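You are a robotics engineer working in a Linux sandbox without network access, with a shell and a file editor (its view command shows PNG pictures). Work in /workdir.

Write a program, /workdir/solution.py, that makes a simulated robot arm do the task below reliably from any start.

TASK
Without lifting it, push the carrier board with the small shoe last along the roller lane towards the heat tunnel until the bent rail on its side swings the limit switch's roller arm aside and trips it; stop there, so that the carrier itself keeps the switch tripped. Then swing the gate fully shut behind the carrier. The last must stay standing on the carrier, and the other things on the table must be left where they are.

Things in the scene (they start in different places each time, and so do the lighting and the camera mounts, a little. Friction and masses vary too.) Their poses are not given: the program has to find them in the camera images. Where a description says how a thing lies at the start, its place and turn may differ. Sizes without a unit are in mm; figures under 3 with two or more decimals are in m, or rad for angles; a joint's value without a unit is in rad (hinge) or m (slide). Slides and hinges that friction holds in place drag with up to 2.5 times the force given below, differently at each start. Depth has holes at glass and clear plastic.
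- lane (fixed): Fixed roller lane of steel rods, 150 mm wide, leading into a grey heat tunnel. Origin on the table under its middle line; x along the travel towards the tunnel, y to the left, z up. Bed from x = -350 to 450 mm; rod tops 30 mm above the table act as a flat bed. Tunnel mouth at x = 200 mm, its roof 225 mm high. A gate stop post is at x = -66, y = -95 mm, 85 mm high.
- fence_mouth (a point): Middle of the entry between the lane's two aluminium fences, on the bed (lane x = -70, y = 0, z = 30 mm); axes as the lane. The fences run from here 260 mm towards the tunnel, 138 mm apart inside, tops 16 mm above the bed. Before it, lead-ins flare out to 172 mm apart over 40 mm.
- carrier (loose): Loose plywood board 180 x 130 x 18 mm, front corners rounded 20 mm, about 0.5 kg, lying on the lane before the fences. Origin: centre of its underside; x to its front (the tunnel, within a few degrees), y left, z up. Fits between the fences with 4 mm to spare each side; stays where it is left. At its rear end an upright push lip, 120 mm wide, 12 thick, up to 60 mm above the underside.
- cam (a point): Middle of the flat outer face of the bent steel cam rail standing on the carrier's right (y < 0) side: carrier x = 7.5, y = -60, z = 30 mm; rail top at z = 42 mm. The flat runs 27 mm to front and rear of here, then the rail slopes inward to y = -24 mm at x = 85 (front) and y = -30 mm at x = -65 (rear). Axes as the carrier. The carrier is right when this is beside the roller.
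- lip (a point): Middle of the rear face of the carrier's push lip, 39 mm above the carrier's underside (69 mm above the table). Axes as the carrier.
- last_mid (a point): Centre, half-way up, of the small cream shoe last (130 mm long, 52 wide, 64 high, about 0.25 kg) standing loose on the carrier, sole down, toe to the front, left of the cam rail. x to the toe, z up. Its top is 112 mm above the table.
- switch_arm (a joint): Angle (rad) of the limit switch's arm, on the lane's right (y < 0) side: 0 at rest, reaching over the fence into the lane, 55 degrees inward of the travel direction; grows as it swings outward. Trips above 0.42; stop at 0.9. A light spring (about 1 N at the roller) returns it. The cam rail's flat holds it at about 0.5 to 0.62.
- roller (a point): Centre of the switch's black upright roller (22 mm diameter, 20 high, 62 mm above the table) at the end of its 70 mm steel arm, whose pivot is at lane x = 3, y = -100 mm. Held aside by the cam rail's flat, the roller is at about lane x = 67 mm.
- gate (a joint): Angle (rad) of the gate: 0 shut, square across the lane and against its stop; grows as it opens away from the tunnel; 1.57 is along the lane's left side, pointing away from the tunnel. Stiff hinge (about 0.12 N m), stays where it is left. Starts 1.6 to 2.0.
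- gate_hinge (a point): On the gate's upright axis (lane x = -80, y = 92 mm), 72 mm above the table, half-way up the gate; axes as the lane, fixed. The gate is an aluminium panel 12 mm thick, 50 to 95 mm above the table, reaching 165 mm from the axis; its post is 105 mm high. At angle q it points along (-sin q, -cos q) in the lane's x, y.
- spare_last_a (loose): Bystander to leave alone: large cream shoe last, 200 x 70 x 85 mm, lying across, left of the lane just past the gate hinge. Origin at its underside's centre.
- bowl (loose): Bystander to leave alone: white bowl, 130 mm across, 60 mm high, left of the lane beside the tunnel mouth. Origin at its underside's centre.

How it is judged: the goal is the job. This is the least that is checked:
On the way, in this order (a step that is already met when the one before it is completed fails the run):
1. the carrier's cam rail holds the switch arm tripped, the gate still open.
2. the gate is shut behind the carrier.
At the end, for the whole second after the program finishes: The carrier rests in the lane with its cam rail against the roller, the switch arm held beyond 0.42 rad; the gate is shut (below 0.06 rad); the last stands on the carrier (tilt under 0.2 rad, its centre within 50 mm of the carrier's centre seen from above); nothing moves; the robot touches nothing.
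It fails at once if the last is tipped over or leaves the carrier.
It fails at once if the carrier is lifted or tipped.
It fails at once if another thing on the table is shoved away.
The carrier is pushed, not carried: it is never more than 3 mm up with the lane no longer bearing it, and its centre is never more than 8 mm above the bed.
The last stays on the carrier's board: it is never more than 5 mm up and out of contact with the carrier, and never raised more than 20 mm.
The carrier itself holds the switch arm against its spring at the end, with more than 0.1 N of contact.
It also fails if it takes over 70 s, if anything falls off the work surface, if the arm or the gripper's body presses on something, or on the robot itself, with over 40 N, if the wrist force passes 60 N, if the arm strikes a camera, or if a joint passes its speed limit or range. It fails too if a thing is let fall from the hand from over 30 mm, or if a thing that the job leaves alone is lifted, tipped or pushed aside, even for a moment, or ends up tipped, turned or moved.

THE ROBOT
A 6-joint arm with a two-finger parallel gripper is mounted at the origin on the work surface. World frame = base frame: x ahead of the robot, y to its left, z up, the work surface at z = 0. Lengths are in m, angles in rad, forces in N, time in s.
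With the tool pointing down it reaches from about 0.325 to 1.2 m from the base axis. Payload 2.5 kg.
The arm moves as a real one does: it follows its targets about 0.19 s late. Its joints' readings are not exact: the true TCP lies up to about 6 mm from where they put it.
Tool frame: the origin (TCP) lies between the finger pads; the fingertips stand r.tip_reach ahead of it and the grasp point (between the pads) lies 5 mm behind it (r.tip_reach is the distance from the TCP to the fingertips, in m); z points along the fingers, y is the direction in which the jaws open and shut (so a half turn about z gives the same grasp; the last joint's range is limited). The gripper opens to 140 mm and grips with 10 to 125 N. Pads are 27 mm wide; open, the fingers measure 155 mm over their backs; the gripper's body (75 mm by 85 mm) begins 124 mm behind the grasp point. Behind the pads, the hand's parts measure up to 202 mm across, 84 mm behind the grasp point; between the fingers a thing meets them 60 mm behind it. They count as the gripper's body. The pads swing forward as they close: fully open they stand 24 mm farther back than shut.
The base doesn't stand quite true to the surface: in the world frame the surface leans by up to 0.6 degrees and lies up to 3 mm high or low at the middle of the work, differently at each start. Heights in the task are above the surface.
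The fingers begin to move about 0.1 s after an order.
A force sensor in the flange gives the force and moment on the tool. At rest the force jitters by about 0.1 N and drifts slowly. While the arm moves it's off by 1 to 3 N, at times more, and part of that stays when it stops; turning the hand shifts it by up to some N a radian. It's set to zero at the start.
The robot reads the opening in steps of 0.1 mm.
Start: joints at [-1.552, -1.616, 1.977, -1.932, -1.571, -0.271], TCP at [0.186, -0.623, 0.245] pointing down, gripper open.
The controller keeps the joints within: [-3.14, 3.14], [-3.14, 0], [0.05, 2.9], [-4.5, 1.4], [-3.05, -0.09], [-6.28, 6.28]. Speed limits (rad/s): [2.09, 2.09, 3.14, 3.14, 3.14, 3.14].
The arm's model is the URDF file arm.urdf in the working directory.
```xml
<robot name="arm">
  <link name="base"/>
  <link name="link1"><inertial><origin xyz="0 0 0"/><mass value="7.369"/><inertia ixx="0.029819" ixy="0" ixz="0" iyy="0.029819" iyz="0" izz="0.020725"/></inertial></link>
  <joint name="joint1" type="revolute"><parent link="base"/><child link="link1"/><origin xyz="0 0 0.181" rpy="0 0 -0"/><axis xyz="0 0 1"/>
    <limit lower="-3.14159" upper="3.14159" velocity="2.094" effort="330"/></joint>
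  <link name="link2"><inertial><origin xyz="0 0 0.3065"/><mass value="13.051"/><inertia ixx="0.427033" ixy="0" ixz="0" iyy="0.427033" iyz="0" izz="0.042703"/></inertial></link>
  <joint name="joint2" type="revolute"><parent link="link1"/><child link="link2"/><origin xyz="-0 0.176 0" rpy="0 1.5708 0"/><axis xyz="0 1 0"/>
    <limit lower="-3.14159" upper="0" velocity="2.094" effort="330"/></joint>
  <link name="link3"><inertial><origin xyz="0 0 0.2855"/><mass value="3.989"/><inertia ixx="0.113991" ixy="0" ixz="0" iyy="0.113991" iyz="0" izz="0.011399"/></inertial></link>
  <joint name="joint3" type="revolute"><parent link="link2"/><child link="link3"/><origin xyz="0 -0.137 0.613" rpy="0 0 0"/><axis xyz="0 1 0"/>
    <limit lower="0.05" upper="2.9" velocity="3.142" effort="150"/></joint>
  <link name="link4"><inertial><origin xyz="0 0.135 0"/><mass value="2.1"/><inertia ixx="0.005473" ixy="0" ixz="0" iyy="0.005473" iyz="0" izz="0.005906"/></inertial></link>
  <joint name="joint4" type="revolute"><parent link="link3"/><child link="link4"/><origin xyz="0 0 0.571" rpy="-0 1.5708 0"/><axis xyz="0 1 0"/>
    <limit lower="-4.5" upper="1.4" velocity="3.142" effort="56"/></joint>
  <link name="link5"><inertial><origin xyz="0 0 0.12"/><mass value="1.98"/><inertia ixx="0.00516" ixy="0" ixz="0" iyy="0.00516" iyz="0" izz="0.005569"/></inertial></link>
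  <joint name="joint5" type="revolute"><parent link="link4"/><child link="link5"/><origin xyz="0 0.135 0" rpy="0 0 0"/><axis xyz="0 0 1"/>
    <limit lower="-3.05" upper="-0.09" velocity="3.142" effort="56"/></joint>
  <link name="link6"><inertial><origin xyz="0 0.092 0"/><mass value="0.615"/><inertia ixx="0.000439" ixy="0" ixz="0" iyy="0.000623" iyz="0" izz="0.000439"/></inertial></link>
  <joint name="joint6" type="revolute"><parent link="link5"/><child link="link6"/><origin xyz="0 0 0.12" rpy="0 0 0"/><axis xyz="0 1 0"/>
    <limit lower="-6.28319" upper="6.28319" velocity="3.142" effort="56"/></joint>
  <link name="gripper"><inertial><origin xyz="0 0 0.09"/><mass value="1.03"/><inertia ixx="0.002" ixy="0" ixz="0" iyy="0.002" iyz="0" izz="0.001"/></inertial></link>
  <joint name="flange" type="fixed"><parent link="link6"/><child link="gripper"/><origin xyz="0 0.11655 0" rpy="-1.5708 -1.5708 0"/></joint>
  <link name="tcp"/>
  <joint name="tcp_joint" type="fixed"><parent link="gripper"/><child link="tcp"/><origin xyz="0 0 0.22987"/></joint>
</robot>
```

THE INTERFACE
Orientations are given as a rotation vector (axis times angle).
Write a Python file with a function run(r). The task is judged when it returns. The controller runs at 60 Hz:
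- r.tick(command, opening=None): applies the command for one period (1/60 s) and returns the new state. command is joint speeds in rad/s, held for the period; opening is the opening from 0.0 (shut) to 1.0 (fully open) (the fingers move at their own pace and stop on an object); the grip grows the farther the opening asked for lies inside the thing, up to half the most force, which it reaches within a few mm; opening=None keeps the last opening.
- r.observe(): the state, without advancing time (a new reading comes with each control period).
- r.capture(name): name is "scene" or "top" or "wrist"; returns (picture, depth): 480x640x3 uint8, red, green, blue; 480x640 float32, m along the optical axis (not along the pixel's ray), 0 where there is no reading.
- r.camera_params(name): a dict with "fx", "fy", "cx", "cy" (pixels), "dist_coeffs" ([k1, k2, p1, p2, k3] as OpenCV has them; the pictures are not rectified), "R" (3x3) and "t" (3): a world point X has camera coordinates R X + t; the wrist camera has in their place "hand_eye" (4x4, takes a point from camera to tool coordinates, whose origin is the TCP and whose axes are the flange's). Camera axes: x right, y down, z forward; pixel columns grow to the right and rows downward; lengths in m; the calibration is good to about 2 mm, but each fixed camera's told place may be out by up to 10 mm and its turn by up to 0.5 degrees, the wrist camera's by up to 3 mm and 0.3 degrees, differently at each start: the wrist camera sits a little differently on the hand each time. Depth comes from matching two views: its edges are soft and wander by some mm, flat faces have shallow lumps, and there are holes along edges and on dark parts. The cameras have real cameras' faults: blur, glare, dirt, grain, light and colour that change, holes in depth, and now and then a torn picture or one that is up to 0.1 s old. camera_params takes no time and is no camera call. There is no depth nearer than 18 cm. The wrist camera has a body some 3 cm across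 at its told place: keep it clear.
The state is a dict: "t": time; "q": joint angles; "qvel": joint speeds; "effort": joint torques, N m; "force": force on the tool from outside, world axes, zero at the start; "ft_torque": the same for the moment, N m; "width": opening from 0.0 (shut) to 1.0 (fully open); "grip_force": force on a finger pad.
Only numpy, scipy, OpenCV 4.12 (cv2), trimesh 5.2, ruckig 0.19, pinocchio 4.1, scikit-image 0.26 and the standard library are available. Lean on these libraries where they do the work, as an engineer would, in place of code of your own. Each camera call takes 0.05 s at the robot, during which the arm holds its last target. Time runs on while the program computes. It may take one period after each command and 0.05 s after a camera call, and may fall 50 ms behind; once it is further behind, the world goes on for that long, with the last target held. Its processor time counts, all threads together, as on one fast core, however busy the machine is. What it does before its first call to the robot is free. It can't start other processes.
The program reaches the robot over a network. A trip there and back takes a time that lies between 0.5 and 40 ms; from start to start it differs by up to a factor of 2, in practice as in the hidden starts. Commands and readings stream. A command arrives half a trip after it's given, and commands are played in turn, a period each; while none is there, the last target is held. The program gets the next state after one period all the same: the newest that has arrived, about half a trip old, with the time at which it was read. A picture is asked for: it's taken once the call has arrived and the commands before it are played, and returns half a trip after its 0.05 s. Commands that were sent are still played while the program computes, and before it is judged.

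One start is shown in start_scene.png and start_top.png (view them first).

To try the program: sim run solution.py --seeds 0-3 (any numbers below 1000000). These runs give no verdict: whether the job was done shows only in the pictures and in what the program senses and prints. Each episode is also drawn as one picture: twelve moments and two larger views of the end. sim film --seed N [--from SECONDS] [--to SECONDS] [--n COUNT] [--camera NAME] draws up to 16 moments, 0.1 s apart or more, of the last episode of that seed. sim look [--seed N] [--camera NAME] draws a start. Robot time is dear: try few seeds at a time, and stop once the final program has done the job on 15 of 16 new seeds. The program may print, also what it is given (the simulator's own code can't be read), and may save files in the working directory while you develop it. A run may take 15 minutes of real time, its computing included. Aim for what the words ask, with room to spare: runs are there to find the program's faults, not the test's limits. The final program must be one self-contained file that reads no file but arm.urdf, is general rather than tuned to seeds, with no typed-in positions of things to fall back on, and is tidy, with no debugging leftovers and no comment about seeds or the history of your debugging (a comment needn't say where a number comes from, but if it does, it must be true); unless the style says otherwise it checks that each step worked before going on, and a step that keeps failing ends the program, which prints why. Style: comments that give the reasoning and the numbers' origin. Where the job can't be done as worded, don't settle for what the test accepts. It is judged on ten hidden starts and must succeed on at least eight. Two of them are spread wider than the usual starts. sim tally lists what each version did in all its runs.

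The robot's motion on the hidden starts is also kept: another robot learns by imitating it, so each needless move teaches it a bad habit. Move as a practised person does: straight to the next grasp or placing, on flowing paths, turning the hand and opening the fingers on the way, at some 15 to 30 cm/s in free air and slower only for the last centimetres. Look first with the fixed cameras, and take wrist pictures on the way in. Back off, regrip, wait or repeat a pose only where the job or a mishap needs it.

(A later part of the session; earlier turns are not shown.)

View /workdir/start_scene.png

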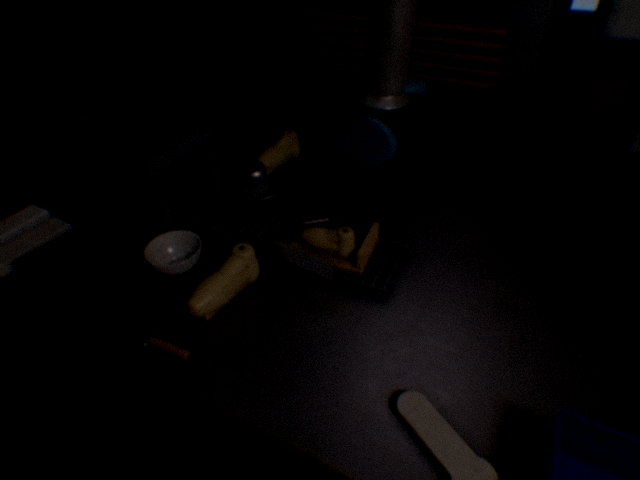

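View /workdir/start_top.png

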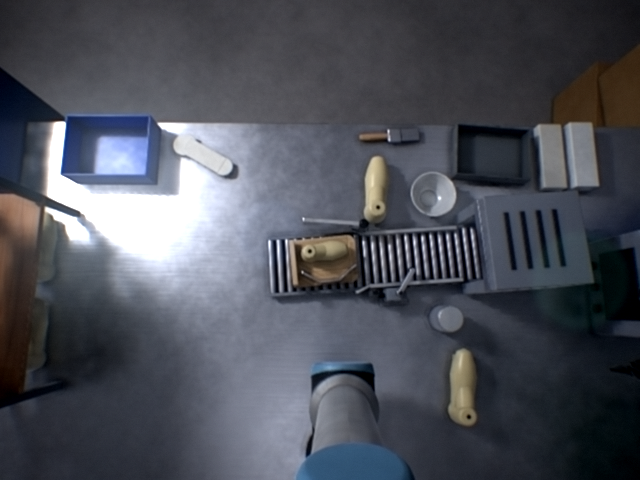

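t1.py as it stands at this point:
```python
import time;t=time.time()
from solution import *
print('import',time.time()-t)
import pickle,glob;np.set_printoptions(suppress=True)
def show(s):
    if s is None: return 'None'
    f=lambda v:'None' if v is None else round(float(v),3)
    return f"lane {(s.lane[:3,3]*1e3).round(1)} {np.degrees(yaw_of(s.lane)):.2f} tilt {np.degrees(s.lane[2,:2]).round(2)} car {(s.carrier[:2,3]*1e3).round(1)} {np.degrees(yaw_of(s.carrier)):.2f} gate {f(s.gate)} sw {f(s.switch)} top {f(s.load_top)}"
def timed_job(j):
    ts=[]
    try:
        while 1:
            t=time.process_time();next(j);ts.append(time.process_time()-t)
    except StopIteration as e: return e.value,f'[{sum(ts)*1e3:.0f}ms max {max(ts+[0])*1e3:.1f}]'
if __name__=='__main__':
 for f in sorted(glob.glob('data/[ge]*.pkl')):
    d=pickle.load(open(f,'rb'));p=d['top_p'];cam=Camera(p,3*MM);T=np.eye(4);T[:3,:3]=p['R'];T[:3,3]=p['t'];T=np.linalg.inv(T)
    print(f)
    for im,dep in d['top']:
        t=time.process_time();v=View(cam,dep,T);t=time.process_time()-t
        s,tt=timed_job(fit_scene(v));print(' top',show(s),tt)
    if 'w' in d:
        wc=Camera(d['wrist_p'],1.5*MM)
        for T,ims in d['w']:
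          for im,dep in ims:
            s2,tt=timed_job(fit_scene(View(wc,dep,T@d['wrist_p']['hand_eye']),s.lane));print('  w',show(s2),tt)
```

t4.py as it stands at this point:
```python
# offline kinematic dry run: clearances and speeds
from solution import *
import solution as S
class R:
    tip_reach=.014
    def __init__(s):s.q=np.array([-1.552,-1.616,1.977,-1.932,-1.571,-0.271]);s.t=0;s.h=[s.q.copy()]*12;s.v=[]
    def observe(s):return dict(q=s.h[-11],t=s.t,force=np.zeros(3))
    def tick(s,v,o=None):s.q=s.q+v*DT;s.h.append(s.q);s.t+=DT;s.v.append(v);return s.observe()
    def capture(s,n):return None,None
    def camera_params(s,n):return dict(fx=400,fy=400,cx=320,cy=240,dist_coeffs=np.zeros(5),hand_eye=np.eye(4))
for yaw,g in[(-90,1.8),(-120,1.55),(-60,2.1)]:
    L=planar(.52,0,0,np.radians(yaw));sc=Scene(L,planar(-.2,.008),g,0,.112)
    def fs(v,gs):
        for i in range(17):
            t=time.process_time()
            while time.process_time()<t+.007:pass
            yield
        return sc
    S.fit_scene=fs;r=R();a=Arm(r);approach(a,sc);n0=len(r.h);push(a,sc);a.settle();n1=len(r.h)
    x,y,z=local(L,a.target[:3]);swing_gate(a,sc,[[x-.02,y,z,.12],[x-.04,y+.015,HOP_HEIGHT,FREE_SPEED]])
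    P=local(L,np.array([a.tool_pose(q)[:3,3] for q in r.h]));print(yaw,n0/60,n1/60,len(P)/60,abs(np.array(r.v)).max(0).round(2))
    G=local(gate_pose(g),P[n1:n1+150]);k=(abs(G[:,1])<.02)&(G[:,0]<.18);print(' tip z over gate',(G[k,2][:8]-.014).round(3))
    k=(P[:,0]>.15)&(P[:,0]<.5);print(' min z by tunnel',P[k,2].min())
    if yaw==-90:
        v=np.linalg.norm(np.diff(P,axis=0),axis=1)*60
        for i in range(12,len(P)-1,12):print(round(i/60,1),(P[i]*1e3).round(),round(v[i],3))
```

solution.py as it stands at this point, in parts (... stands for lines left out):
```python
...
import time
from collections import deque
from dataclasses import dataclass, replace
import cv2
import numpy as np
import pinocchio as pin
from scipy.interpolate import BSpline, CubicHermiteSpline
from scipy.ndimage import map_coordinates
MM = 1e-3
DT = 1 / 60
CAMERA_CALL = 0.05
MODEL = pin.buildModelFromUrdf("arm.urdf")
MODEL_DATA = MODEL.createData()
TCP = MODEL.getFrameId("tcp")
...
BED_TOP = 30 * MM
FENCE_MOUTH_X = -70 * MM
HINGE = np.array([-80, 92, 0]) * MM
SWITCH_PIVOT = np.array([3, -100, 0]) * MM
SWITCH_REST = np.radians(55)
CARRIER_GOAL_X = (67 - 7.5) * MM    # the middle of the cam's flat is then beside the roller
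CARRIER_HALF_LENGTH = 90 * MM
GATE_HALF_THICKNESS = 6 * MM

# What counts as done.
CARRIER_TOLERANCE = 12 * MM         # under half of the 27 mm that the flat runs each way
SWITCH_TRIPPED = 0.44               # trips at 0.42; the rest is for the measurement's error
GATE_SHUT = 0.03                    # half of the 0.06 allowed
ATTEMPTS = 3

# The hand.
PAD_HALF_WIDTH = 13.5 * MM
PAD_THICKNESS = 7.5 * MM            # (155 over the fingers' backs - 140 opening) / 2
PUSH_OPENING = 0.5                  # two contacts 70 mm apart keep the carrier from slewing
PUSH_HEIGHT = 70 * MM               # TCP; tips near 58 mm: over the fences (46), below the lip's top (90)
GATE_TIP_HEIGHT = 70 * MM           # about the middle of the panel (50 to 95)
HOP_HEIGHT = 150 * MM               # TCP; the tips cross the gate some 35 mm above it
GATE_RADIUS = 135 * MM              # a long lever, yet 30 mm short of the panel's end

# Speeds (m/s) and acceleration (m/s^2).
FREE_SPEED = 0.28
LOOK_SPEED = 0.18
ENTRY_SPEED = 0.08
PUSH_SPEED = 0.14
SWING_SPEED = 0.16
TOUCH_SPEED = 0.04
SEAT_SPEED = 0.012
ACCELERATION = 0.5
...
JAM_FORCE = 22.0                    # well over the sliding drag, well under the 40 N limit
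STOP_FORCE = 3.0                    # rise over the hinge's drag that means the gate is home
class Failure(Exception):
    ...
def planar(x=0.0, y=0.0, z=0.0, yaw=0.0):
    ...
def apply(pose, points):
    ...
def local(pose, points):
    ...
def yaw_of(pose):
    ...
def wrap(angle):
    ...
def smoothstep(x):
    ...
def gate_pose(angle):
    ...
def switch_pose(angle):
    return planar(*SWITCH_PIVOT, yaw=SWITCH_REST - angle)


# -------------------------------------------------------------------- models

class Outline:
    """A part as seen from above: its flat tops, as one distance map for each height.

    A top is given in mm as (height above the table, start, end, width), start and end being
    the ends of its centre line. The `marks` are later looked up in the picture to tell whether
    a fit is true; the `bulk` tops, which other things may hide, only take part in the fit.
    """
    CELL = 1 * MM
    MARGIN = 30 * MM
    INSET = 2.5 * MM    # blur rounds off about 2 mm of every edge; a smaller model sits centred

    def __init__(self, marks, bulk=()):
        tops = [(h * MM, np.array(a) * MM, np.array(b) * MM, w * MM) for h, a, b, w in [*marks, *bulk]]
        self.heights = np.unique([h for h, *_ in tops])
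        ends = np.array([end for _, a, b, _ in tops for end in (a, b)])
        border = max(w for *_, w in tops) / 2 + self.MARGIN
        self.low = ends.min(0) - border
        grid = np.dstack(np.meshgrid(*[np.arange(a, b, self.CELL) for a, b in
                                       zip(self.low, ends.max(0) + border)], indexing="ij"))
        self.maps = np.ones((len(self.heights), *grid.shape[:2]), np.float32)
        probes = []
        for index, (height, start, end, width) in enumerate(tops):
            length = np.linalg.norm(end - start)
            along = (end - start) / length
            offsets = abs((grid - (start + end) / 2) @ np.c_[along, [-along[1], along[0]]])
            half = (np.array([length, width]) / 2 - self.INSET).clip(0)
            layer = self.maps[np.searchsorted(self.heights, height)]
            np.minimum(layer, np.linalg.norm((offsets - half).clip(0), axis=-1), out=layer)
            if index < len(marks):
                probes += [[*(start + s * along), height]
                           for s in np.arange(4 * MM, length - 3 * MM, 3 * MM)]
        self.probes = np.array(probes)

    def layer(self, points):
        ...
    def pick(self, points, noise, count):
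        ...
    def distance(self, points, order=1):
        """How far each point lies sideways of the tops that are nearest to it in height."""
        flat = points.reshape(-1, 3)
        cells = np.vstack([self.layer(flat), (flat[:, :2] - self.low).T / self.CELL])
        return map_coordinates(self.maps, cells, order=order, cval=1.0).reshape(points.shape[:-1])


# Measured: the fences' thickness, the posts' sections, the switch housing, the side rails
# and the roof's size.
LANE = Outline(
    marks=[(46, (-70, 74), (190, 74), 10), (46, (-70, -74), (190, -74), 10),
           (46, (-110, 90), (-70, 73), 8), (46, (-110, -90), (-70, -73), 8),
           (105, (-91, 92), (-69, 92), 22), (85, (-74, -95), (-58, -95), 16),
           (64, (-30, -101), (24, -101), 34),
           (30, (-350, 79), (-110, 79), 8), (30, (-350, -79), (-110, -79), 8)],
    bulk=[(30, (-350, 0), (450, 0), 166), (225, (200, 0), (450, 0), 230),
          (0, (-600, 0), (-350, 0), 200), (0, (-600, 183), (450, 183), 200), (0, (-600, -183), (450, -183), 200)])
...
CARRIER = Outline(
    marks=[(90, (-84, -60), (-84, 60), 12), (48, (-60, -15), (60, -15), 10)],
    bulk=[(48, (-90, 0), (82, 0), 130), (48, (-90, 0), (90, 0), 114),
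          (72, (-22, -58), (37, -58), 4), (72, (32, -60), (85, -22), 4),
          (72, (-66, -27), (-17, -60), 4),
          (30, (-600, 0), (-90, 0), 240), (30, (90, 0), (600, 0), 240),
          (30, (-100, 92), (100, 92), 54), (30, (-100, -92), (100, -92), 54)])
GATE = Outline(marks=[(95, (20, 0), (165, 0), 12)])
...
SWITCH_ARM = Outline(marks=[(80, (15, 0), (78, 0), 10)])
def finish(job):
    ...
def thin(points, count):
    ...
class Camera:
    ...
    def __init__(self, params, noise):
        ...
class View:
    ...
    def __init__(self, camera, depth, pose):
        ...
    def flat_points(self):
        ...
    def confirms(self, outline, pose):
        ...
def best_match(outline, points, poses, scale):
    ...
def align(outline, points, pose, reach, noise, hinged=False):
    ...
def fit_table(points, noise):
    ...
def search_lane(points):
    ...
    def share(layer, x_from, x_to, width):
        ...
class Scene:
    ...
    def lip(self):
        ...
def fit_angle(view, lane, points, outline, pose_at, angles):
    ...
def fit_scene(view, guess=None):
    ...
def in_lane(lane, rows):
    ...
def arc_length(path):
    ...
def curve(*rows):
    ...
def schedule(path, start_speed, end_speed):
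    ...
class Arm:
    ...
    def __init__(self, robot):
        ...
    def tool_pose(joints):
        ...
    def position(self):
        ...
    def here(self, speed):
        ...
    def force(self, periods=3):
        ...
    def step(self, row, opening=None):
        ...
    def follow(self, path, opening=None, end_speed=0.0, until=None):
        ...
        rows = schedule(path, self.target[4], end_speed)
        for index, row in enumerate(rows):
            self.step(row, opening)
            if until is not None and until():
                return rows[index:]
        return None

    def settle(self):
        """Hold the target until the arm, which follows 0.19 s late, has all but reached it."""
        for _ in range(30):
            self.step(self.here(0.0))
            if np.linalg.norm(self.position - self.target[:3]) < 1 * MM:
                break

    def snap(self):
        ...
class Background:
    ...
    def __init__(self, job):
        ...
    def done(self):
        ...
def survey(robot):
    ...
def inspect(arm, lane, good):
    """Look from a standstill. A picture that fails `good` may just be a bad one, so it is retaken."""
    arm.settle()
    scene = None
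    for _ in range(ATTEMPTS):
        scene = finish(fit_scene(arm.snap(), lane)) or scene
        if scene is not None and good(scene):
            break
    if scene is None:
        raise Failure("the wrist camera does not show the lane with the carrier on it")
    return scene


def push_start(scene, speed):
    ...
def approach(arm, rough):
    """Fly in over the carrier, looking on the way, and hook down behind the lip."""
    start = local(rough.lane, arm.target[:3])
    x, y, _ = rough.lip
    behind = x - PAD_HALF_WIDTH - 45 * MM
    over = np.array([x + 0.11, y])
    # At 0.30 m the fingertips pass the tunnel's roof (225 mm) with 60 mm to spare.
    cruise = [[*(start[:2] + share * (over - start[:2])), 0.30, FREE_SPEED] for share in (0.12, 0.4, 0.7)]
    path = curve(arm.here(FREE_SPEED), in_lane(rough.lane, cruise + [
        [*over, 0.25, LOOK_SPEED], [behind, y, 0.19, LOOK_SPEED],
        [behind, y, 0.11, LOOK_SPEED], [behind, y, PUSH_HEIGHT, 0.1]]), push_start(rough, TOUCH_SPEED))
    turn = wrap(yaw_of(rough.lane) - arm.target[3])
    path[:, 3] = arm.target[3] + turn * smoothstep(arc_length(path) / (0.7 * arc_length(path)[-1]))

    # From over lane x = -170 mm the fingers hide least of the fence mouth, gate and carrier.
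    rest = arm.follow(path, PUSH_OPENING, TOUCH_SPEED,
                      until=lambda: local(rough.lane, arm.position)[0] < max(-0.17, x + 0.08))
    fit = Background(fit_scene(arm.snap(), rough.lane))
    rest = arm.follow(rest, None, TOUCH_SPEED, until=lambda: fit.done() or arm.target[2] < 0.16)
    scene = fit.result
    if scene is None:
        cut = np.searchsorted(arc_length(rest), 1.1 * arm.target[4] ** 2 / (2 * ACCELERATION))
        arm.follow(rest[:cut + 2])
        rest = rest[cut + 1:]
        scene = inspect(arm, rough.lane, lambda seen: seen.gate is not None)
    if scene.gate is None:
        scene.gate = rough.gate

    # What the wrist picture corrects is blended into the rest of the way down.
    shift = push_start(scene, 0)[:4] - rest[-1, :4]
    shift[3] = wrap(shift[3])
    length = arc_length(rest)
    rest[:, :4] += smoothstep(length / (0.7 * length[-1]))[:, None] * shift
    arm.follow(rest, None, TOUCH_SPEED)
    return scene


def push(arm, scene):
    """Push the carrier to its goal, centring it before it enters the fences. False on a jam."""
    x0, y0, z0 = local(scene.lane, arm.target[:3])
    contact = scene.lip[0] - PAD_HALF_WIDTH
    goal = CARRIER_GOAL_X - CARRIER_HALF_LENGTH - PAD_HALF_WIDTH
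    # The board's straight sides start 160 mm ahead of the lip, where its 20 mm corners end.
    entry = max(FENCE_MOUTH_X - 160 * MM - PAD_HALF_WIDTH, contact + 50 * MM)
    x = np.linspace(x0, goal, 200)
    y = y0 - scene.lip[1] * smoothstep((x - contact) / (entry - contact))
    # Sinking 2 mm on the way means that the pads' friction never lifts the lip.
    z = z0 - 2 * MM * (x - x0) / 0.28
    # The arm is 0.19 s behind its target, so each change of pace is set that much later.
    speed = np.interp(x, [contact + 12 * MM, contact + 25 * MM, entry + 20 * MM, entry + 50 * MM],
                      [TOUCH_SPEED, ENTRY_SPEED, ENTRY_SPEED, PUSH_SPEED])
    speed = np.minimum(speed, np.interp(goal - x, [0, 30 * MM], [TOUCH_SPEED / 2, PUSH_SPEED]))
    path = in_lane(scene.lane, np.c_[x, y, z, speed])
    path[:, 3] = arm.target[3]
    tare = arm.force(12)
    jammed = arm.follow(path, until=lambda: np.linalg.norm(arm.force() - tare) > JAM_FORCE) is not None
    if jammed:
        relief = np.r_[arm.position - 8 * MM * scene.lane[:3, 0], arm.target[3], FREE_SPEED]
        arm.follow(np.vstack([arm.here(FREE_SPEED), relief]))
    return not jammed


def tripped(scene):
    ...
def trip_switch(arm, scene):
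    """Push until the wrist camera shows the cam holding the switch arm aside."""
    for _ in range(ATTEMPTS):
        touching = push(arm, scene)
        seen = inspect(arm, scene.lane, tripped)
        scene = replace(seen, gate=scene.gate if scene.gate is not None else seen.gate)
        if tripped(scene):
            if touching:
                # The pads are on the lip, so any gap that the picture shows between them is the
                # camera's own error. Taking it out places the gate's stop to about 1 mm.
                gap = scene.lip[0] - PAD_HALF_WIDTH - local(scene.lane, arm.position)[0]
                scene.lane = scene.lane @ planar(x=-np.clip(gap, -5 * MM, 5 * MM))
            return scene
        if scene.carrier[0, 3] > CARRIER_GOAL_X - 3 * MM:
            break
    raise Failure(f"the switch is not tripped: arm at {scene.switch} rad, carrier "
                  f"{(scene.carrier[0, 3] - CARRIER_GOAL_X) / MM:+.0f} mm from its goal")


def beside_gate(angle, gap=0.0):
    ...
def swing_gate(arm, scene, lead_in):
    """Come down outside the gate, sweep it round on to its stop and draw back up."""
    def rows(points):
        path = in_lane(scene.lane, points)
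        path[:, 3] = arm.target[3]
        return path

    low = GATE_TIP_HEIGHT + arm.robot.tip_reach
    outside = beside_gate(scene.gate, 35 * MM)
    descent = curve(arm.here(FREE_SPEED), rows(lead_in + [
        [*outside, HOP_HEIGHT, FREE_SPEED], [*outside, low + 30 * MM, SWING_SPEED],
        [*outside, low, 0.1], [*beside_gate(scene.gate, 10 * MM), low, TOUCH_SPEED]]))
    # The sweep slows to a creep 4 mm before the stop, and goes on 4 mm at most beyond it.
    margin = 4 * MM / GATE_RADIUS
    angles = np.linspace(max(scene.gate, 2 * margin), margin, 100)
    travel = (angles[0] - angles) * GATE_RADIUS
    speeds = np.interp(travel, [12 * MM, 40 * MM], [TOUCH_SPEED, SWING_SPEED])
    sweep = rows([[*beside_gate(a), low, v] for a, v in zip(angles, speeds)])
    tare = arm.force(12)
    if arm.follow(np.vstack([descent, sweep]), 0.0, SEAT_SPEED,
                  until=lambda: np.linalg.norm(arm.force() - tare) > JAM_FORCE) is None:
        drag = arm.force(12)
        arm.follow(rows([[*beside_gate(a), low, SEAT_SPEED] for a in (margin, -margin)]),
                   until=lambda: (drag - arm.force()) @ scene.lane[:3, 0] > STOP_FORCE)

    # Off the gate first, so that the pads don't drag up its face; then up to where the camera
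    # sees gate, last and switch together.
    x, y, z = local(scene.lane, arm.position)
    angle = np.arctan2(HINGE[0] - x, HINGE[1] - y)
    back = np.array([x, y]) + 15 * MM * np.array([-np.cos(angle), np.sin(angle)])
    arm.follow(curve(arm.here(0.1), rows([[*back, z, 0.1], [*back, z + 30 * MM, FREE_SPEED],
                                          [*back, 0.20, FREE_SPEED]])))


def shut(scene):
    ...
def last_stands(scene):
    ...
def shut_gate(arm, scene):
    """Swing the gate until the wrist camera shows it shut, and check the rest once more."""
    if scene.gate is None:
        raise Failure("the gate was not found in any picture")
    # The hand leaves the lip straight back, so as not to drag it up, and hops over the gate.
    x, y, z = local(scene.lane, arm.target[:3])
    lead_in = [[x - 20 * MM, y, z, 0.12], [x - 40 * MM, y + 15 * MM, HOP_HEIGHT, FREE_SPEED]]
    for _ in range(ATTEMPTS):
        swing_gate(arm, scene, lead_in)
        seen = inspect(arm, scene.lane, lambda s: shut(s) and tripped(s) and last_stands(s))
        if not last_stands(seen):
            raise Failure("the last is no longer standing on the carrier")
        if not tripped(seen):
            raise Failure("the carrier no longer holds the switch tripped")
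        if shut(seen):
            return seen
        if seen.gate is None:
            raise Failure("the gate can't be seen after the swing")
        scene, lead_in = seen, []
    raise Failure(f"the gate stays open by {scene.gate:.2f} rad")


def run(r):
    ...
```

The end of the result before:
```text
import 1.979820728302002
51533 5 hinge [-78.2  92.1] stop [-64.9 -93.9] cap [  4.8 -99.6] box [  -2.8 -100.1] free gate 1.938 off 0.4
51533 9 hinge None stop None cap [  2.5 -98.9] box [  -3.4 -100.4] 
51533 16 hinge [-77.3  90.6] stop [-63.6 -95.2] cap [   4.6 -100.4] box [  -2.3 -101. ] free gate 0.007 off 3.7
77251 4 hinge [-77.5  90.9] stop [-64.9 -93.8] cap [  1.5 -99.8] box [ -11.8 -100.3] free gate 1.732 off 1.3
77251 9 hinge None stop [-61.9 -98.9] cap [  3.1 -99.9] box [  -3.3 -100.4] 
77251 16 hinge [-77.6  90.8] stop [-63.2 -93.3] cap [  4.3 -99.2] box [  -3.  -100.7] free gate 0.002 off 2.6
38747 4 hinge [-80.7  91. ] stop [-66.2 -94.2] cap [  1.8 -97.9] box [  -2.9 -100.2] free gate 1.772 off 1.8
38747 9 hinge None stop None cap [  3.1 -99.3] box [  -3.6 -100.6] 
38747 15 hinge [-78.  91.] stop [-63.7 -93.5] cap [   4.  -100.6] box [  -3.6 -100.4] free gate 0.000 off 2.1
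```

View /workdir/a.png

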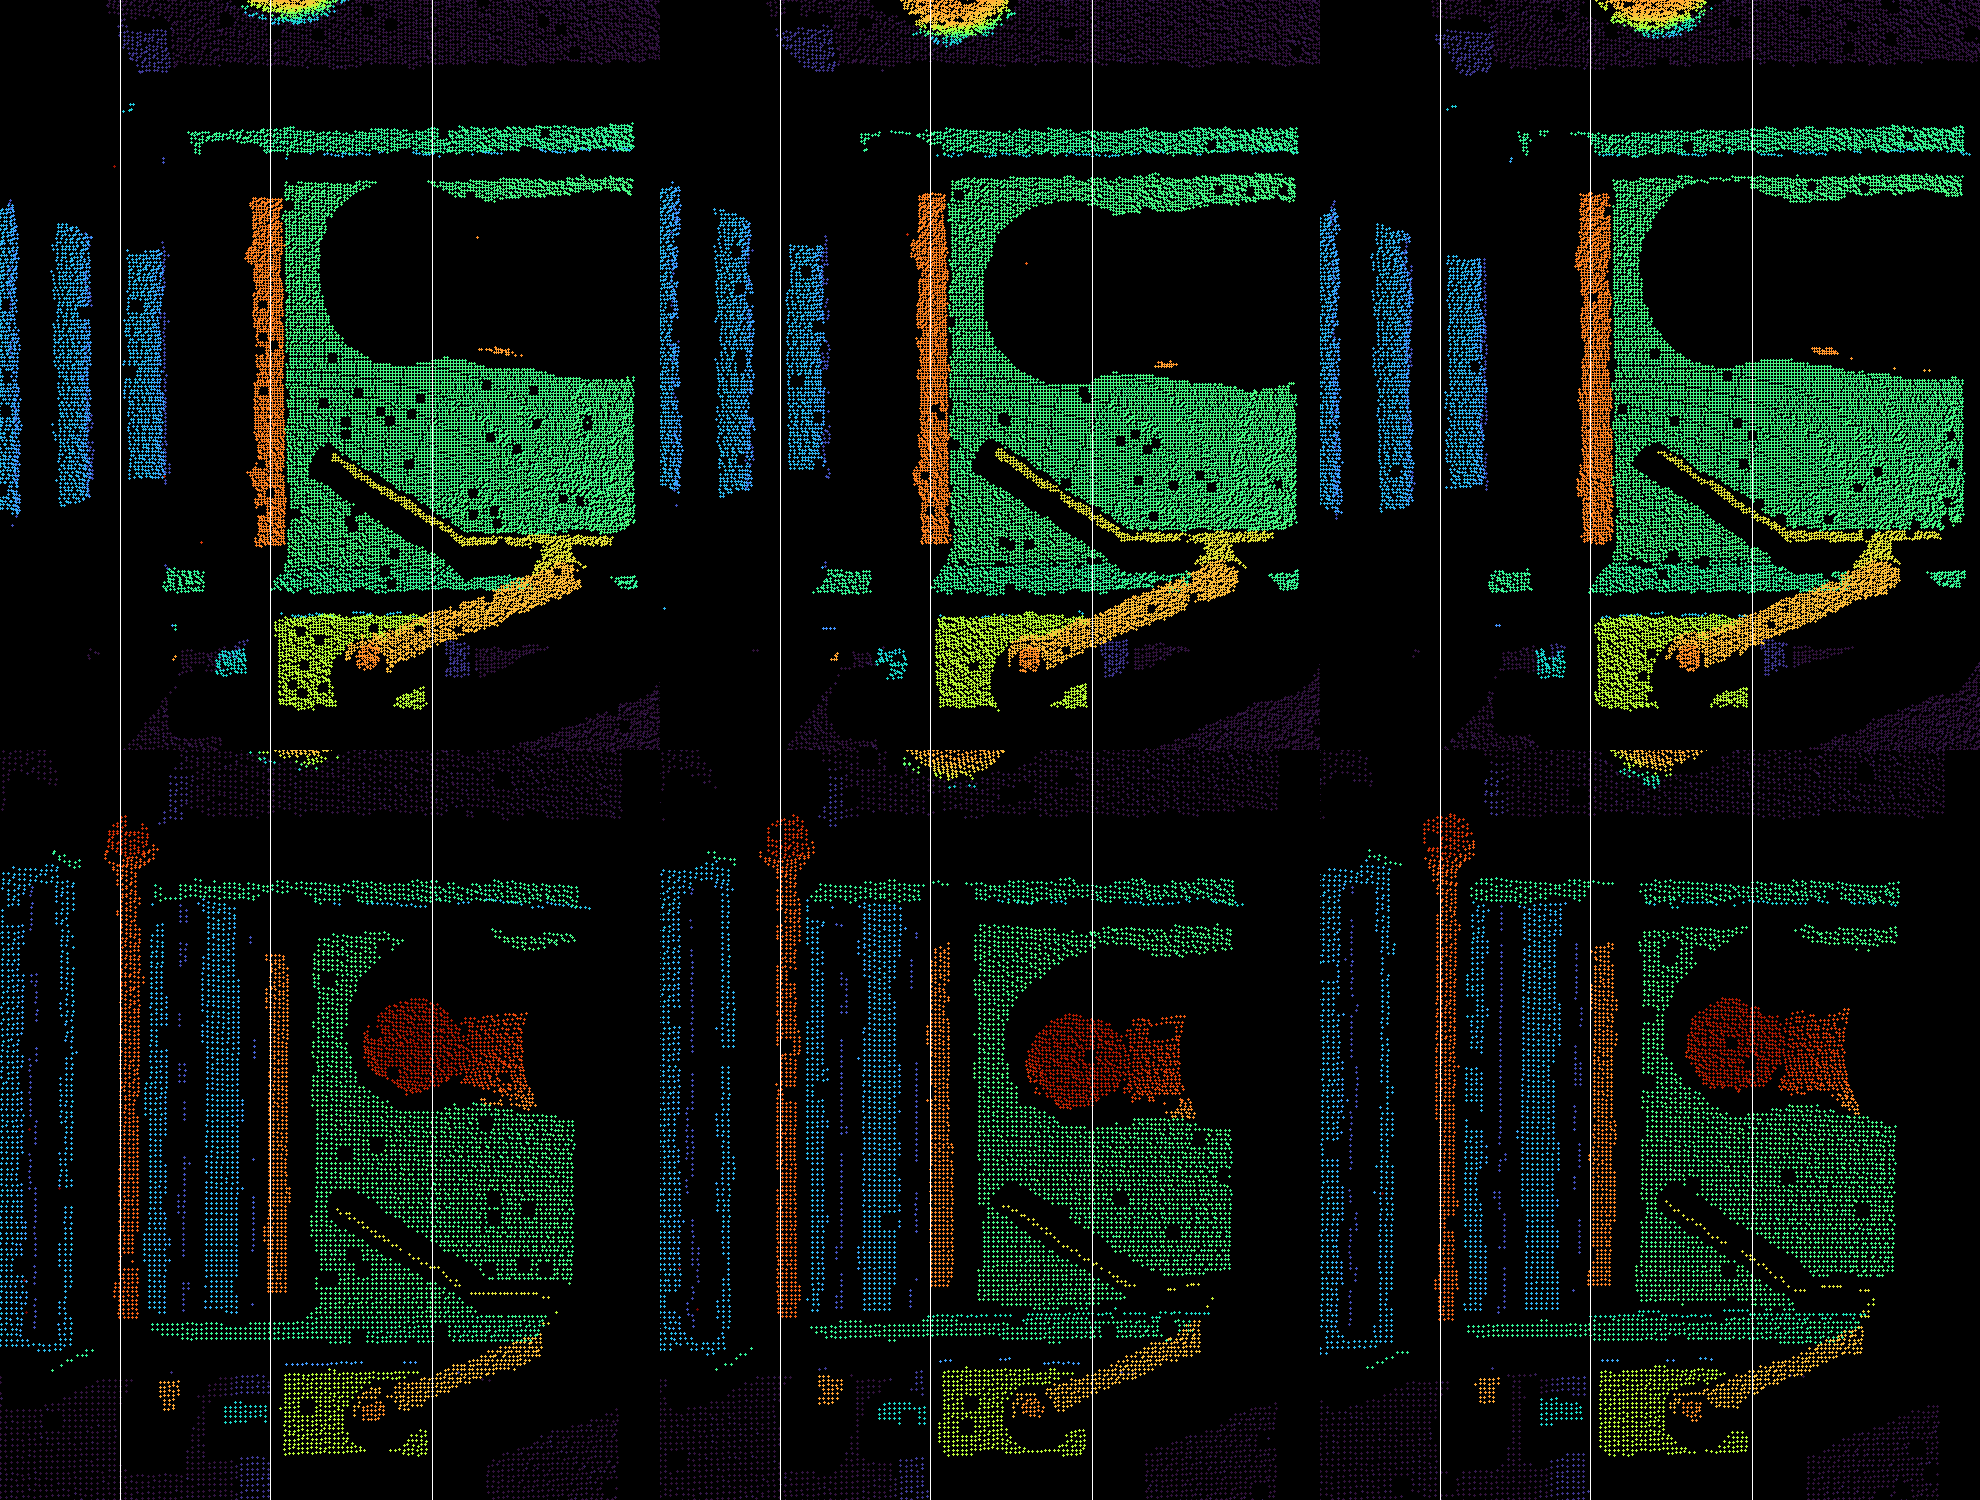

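```bash
cd /workdir; python - <<'E'
s=open('solution.py').read()
def rep(a,b):
    global s
    assert s.count(a)==1,a
    s=s.replace(a,b)
rep("    INSET = 2.5 * MM    # blur rounds off about 2 mm of every edge; a smaller model sits centred\n","")
rep("            half = (np.array([length, width]) / 2 - self.INSET).clip(0)\n",
"""            # Blur takes 2 to 4 mm off each edge, and a model wider than what is seen has play.
            # Narrow tops show both their edges, so they can be drawn in further without bias.
            inset = 5 * MM if width < 40 * MM else 2.5 * MM
            half = (np.array([length, width]) / 2 - inset).clip(0)
""")
rep("(64, (-30, -101), (24, -101), 34)","(64, (-31, -100), (24, -100), 36)")
open('solution.py','w').write(s)
E
cat > t6.py <<'E'
from t1 import *
import sys
for f in sorted(glob.glob('data/r*.pkl')):
    d=pickle.load(open(f,'rb'));wc=Camera(d['p']['wrist'],1.5*MM);tc=Camera(d['p']['top'],3*MM)
    for t,dep,pose,g,s in d['v']:
        v=View(tc if g is None else wc,dep,pose);s=finish(fit_scene(v,g))
        if s is None: print(f,t,None);continue
        P=local(s.lane,v.flat_points())
        def c(h,ctr,r):
            Q=P[(abs(P[:,2]*1e3-h)<2)&(np.hypot(*(P[:,:2]*1e3-ctr).T)<r)][:,:2]*1e3
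            return None if len(Q)<5 else ((np.percentile(Q,3,axis=0)+np.percentile(Q,97,axis=0))/2-ctr).round(1)
        print(f[6:-4],round(t),show(s),c(105,(-80,92),20),c(85,(-66,-95),18),c(87,(3,-100),12))
E
python t6.py; python t1.py | grep -v top\ lane
```

```text
import 2.306274652481079
38747 0 lane [507.9 -97.2   0.1] -101.42 tilt [-0.55  0.24] car [-197.3    5.4] -2.87 gate None sw -0.061 top 0.112 None None None
38747 4 lane [494.6 -96.4  -2.2] -102.78 tilt [-0.25 -0.39] car [-194.     4.7] -2.41 gate 1.756 sw None top 0.113 [ 0.4 -1.1] [0.5 0.7] [-0.4  1.8]
38747 9 lane [496.5 -97.6  -3. ] -102.89 tilt [-0.34 -0.42] car [56.9 -1.5] 0.40 gate None sw 0.546 top 0.087 None None [0.1 1.2]
38747 15 lane [495.1 -96.7  -2.6] -102.73 tilt [-0.3  -0.43] car [57.8 -2.4] 0.00 gate -0.015 sw 0.549 top 0.113 [ 1.1 -1.1] [2.  1.4] [ 0.7 -0.4]
51533 0 lane [539.5  13.4   4.4] -103.82 tilt [-0.4  -0.14] car [-193.8   11.7] 1.74 gate 1.938 sw -0.081 top 0.11 None None None
51533 5 lane [533.8  14.6   2.2] -104.81 tilt [-0.16 -0.1 ] car [-187.4    7.5] 1.86 gate 1.931 sw None top 0.113 [1.1 0.1] [0.5 1.1] [1.2 0.4]
51533 9 lane [533.6  11.5   1.9] -105.23 tilt [-0.18 -0.13] car [53.7 -2.7] 0.95 gate None sw 0.559 top 0.085 None None [-0.6  1.4]
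51533 16 lane [533.6  13.2   2.3] -104.67 tilt [-0.17 -0.12] car [55.2 -4.8] 0.42 gate -0.013 sw 0.568 top 0.113 [ 0.8 -1.1] [1.2 0.1] [0.4 0.2]
77251 0 lane [486.2  75.8  -4.6] -76.64 tilt [-0.54 -0.46] car [-203.9    1. ] 0.24 gate 1.692 sw -0.035 top 0.114 None None None
77251 4 lane [491.7  63.8   0.1] -78.17 tilt [-0.03 -0.71] car [-201.3   -0.4] -0.16 gate 1.712 sw None top 0.112 [ 2.1 -1.3] [1.6 1.2] [-1.   0.5]
77251 9 lane [494.1  61.7  -0.2] -78.23 tilt [-0.12 -0.73] car [55.  -1.5] 0.84 gate None sw 0.542 top 0.074 None [ 3.9 -3.5] [-0.1  0.4]
77251 16 lane [492.5  62.7   0. ] -77.96 tilt [-0.06 -0.74] car [56.6 -1.9] 0.56 gate -0.013 sw 0.542 top 0.113 [ 1.6 -1.1] [1.9 1.9] [0.5 1. ]
import 2.2011618614196777
data/e51533.pkl
  w lane [534.5  12.9   2.1] -104.65 tilt [-0.21 -0.13] car [-188.7    7.3] 2.30 gate None sw 0.003 top 0.113 [205ms max 9.5]
  w lane [534.5  13.2   2. ] -104.61 tilt [-0.21 -0.12] car [-188.2    7.8] 2.20 gate None sw 0.001 top 0.112 [201ms max 9.6]
  w lane [534.3  12.9   2. ] -104.49 tilt [-0.21 -0.11] car [-190.     7.9] 1.82 gate 1.937 sw -0.013 top 0.099 [187ms max 9.5]
  w lane [534.2  12.6   2. ] -104.55 tilt [-0.19 -0.12] car [-190.7    7.5] 1.63 gate 1.935 sw -0.007 top 0.099 [200ms max 8.9]
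  w lane [533.6  14.9   2.2] -104.94 tilt [-0.14 -0.07] car [-187.6    7.6] 2.06 gate 1.926 sw None top 0.113 [197ms max 10.4]
  w lane [534.1  14.4   2.3] -104.64 tilt [-0.15 -0.07] car [-187.8    8. ] 1.43 gate 1.929 sw None top 0.113 [191ms max 9.1]
  w lane [532.7  14.5   2.6] -104.65 tilt [-0.1  -0.02] car [-189.3    7.2] 1.99 gate 1.931 sw None top 0.113 [175ms max 9.1]
  w lane [532.9  14.4   2.5] -104.52 tilt [-0.12 -0.02] car [-189.3    7.7] 1.92 gate 1.933 sw None top 0.113 [171ms max 9.6]
  w lane [532.7  11.3   2.7] -104.91 tilt [-0.04 -0.52] car [-187.7    8.6] 2.49 gate 1.939 sw None top 0.113 [173ms max 9.4]
  w lane [532.2  11.2   2.8] -105.07 tilt [-0.03 -0.53] car [-187.9    8.6] 2.44 gate 1.936 sw None top 0.113 [174ms max 9.4]
  w None [86ms max 10.4]
  w None [85ms max 9.0]
data/e77251.pkl
  w lane [492.9  62.4   0.1] -77.99 tilt [-0.09 -0.72] car [-203.   -0.] -0.65 gate 1.674 sw -0.014 top 0.113 [166ms max 7.2]
  w lane [493.2  61.9   0.1] -77.99 tilt [-0.11 -0.72] car [-203.6   -0.1] -0.84 gate 1.661 sw -0.022 top 0.113 [165ms max 8.4]
  w lane [493.4  62.4   0. ] -77.91 tilt [-0.1  -0.72] car [-204.8   -0.2] -0.81 gate 1.756 sw -0.008 top 0.099 [155ms max 7.4]
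  w lane [493.3  62.5   0. ] -77.81 tilt [-0.11 -0.72] car [-204.6    0.3] -1.26 gate 1.76 sw -0.012 top 0.099 [167ms max 7.9]
  w lane [492.1  63.8   0.3] -77.99 tilt [-0.   -0.68] car [-202.2   -0.5] -0.58 gate 1.716 sw None top 0.113 [160ms max 7.3]
  w lane [492.2  63.9   0.2] -77.99 tilt [-0.03 -0.69] car [-202.    -0.4] -0.49 gate 1.713 sw None top 0.113 [163ms max 7.9]
  w lane [491.8  65.    0.4] -77.81 tilt [ 0.05 -0.64] car [-202.4   -0.5] -0.79 gate 1.721 sw None top 0.113 [147ms max 7.5]
  w lane [491.7  65.    0.4] -77.78 tilt [ 0.04 -0.65] car [-202.3   -0.3] -0.84 gate 1.721 sw None top 0.113 [144ms max 7.9]
  w lane [490.1  61.2   0.8] -77.89 tilt [ 0.13 -0.81] car [-201.7   -0.5] -0.65 gate 1.722 sw None top 0.113 [145ms max 7.3]
  w lane [490.7  61.1   0.8] -77.76 tilt [ 0.15 -0.8 ] car [-201.8   -0.3] -0.75 gate 1.722 sw None top 0.113 [138ms max 7.3]
  w None [78ms max 7.8]
  w lane [490.1  57.3   1.4] -77.95 tilt [ 0.2  -0.75] car [-202.    0.] 0.01 gate None sw None top 0.0 [83ms max 8.2]
data/g38747.pkl
data/g51533.pkl
data/g56529.pkl
data/g58914.pkl
data/g61792.pkl
data/g77251.pkl
```

```bash
cd /workdir; python - <<'E'
s=open('solution.py').read()
def rep(a,b):
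    global s
    assert s.count(a)==1,a
    s=s.replace(a,b)
rep("GATE_SHUT = 0.03                    # half of the 0.06 allowed","GATE_SHUT = 0.025                   # 0.06 is allowed; the measurement is good to about 0.02")
rep('''    def settle(self):''','''    def ease_off(self):
        """Take the target back to where the hand is, so that the lag adds no more force."""
        self.step(np.r_[self.position, self.target[3], 0.0])

    def settle(self):''')
rep('''        relief = np.r_[arm.position - 8 * MM * scene.lane[:3, 0], arm.target[3], FREE_SPEED]
        arm.follow(np.vstack([arm.here(FREE_SPEED), relief]))
''','''        arm.ease_off()
        here = arm.here(ENTRY_SPEED)
        arm.follow(np.vstack([here, here - np.r_[8 * MM * scene.lane[:3, 0], 0, 0]]))
''')
rep("np.clip(gap, -5 * MM, 5 * MM)","np.clip(gap, -8 * MM, 8 * MM)")
rep("Taking it out places the gate's stop to about 1 mm.","Taking it out places the gate's stop to about 2 mm.")
rep('''[*outside, HOP_HEIGHT, FREE_SPEED], [*outside, low + 30 * MM, SWING_SPEED],
        [*outside, low, 0.1], [*beside_gate(scene.gate, 10 * MM), low, TOUCH_SPEED]]))''',
'''[*outside, HOP_HEIGHT, SWING_SPEED], [*outside, low, 0.1],
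        [*beside_gate(scene.gate, 7 * MM), low, TOUCH_SPEED]]))''')
rep("goes on 4 mm at most beyond it.","creeps on until the stop is\n    # felt, 8 mm beyond its expected place at most.")
rep('''    speeds = np.interp(travel, [12 * MM, 40 * MM], [TOUCH_SPEED, SWING_SPEED])
''','''    speeds = np.minimum(np.interp(travel, [8 * MM, 30 * MM], [TOUCH_SPEED, SWING_SPEED]),
                        np.interp(travel[-1] - travel, [0, 25 * MM], [SEAT_SPEED, SWING_SPEED]))
''')
rep("(margin, -margin)","(margin, -2 * margin)")
rep('''> STOP_FORCE)

''','''> STOP_FORCE)
    arm.ease_off()

''')
rep('''rows([[*back, z, 0.1], [*back, z + 30 * MM, FREE_SPEED],
                                          [*back, 0.20, FREE_SPEED]])))''','''rows([[*(back + [x, y]) / 2, z, 0.1], [*back, z, 0.1],
                                          [*back, z + 40 * MM, FREE_SPEED], [*back, 0.20, FREE_SPEED]])))''')
rep("x, y, z = local(scene.lane, arm.position)\n    angle","x, y, z = local(scene.lane, arm.target[:3])\n    angle")
rep('''    if scene is None:
        cut =''','''    if scene is None or (scene.gate is None and rough.gate is None):
        # No use could be made of the picture: brake along the path and look again.
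        cut =''')
rep("lambda seen: seen.gate is not None)","lambda seen: seen.gate is not None or rough.gate is not None)")
rep("""    lead_in = [[x - 20 * MM, y, z, 0.12], [x - 40 * MM, y + 15 * MM, HOP_HEIGHT, FREE_SPEED]]""","""    lead_in = [[x - 25 * MM, y, z, 0.12], [x - 40 * MM, y + 15 * MM, HOP_HEIGHT + 10 * MM, FREE_SPEED]]""")
rep("        scene, lead_in = seen, []","        scene, lead_in = seen, [[*beside_gate(seen.gate, 35 * MM), 0.19, FREE_SPEED]]")
rep("the tips cross the gate some 35 mm above it","the tips cross the gate some 30 mm above it")
open('solution.py','w').write(s)
s=open('t4.py').read().replace("[[x-.02,y,z,.12],[x-.04,y+.015,HOP_HEIGHT,FREE_SPEED]]","[[x-.025,y,z,.12],[x-.04,y+.015,HOP_HEIGHT+.01,FREE_SPEED]]").replace("range(12,len(P)-1,12)","range(n1,len(P)-1,9)").replace("G[k,2][:8]","G[k,2][:14]")
open('t4.py','w').write(s)
E
python t4.py
```

```text
-90 5.9 9.166666666666666 15.783333333333333 [0.68 0.39 0.39 0.57 0.01 0.81]
 tip z over gate [0.136 0.136 0.136 0.136 0.136 0.136 0.136 0.135 0.135 0.135 0.134 0.134
 0.133 0.132]
 min z by tunnel 0.2892449737644435
9.2 [-44.   0.  68.] 0.013
9.3 [-51.   0.  69.] 0.088
9.5 [-64.   3.  81.] 0.161
9.6 [-77.  11. 102.] 0.187
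9.8 [-90.  26. 125.] 0.21
9.9 [-107.   47.  141.] 0.225
10.1 [-126.   73.  149.] 0.222
10.2 [-146.   99.  150.] 0.209
10.4 [-163.  123.  146.] 0.19
10.5 [-178.  144.  137.] 0.167
10.7 [-190.  159.  123.] 0.144
10.8 [-197.  166.  106.] 0.117
11.0 [-201.  163.   92.] 0.087
11.1 [-204.  155.   86.] 0.061
11.3 [-206.  147.   84.] 0.043
11.4 [-207.  141.   84.] 0.04
11.6 [-209.  135.   84.] 0.04
11.7 [-211.  130.   84.] 0.046
11.9 [-213.  120.   84.] 0.095
12.0 [-215.  101.   84.] 0.16
12.2 [-215.   77.   84.] 0.16
12.3 [-211.   54.   84.] 0.16
12.5 [-202.   31.   84.] 0.16
12.6 [-190.   11.   84.] 0.16
12.8 [-174.   -7.   84.] 0.16
12.9 [-155.  -22.   84.] 0.16
13.1 [-134.  -33.   84.] 0.156
13.2 [-117.  -40.   84.] 0.082
13.4 [-108.  -42.   84.] 0.035
13.5 [-104.  -42.   84.] 0.015
13.7 [-103.  -43.   84.] 0.012
13.8 [-101.  -43.   84.] 0.012
14.0 [-99. -43.  84.] 0.012
14.1 [-97. -43.  84.] 0.012
14.3 [-95. -43.  84.] 0.012
14.4 [-94. -44.  84.] 0.012
14.6 [-92. -44.  84.] 0.005
14.7 [-93. -44.  84.] 0.021
14.9 [-101.  -43.   85.] 0.059
15.0 [-106.  -43.   94.] 0.112
15.2 [-107.  -42.  116.] 0.188
15.3 [-108.  -42.  149.] 0.223
15.5 [-108.  -42.  177.] 0.147
15.6 [-108.  -42.  194.] 0.072
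-120 5.966666666666667 9.233333333333333 15.516666666666667 [0.61 0.35 0.43 0.54 0.01 1.  ]
 tip z over gate [0.136 0.136 0.136 0.136 0.136 0.135 0.135 0.135 0.134 0.134 0.133 0.132
 0.131 0.131]
 min z by tunnel 0.2965618188274282
-60 5.633333333333334 8.9 15.85 [0.75 0.42 0.33 0.6  0.01 0.66]
 tip z over gate [0.135 0.136 0.136 0.136 0.136 0.136 0.136 0.136 0.136 0.136 0.135 0.135
 0.135 0.134]
 min z by tunnel 0.24529264230036057
```

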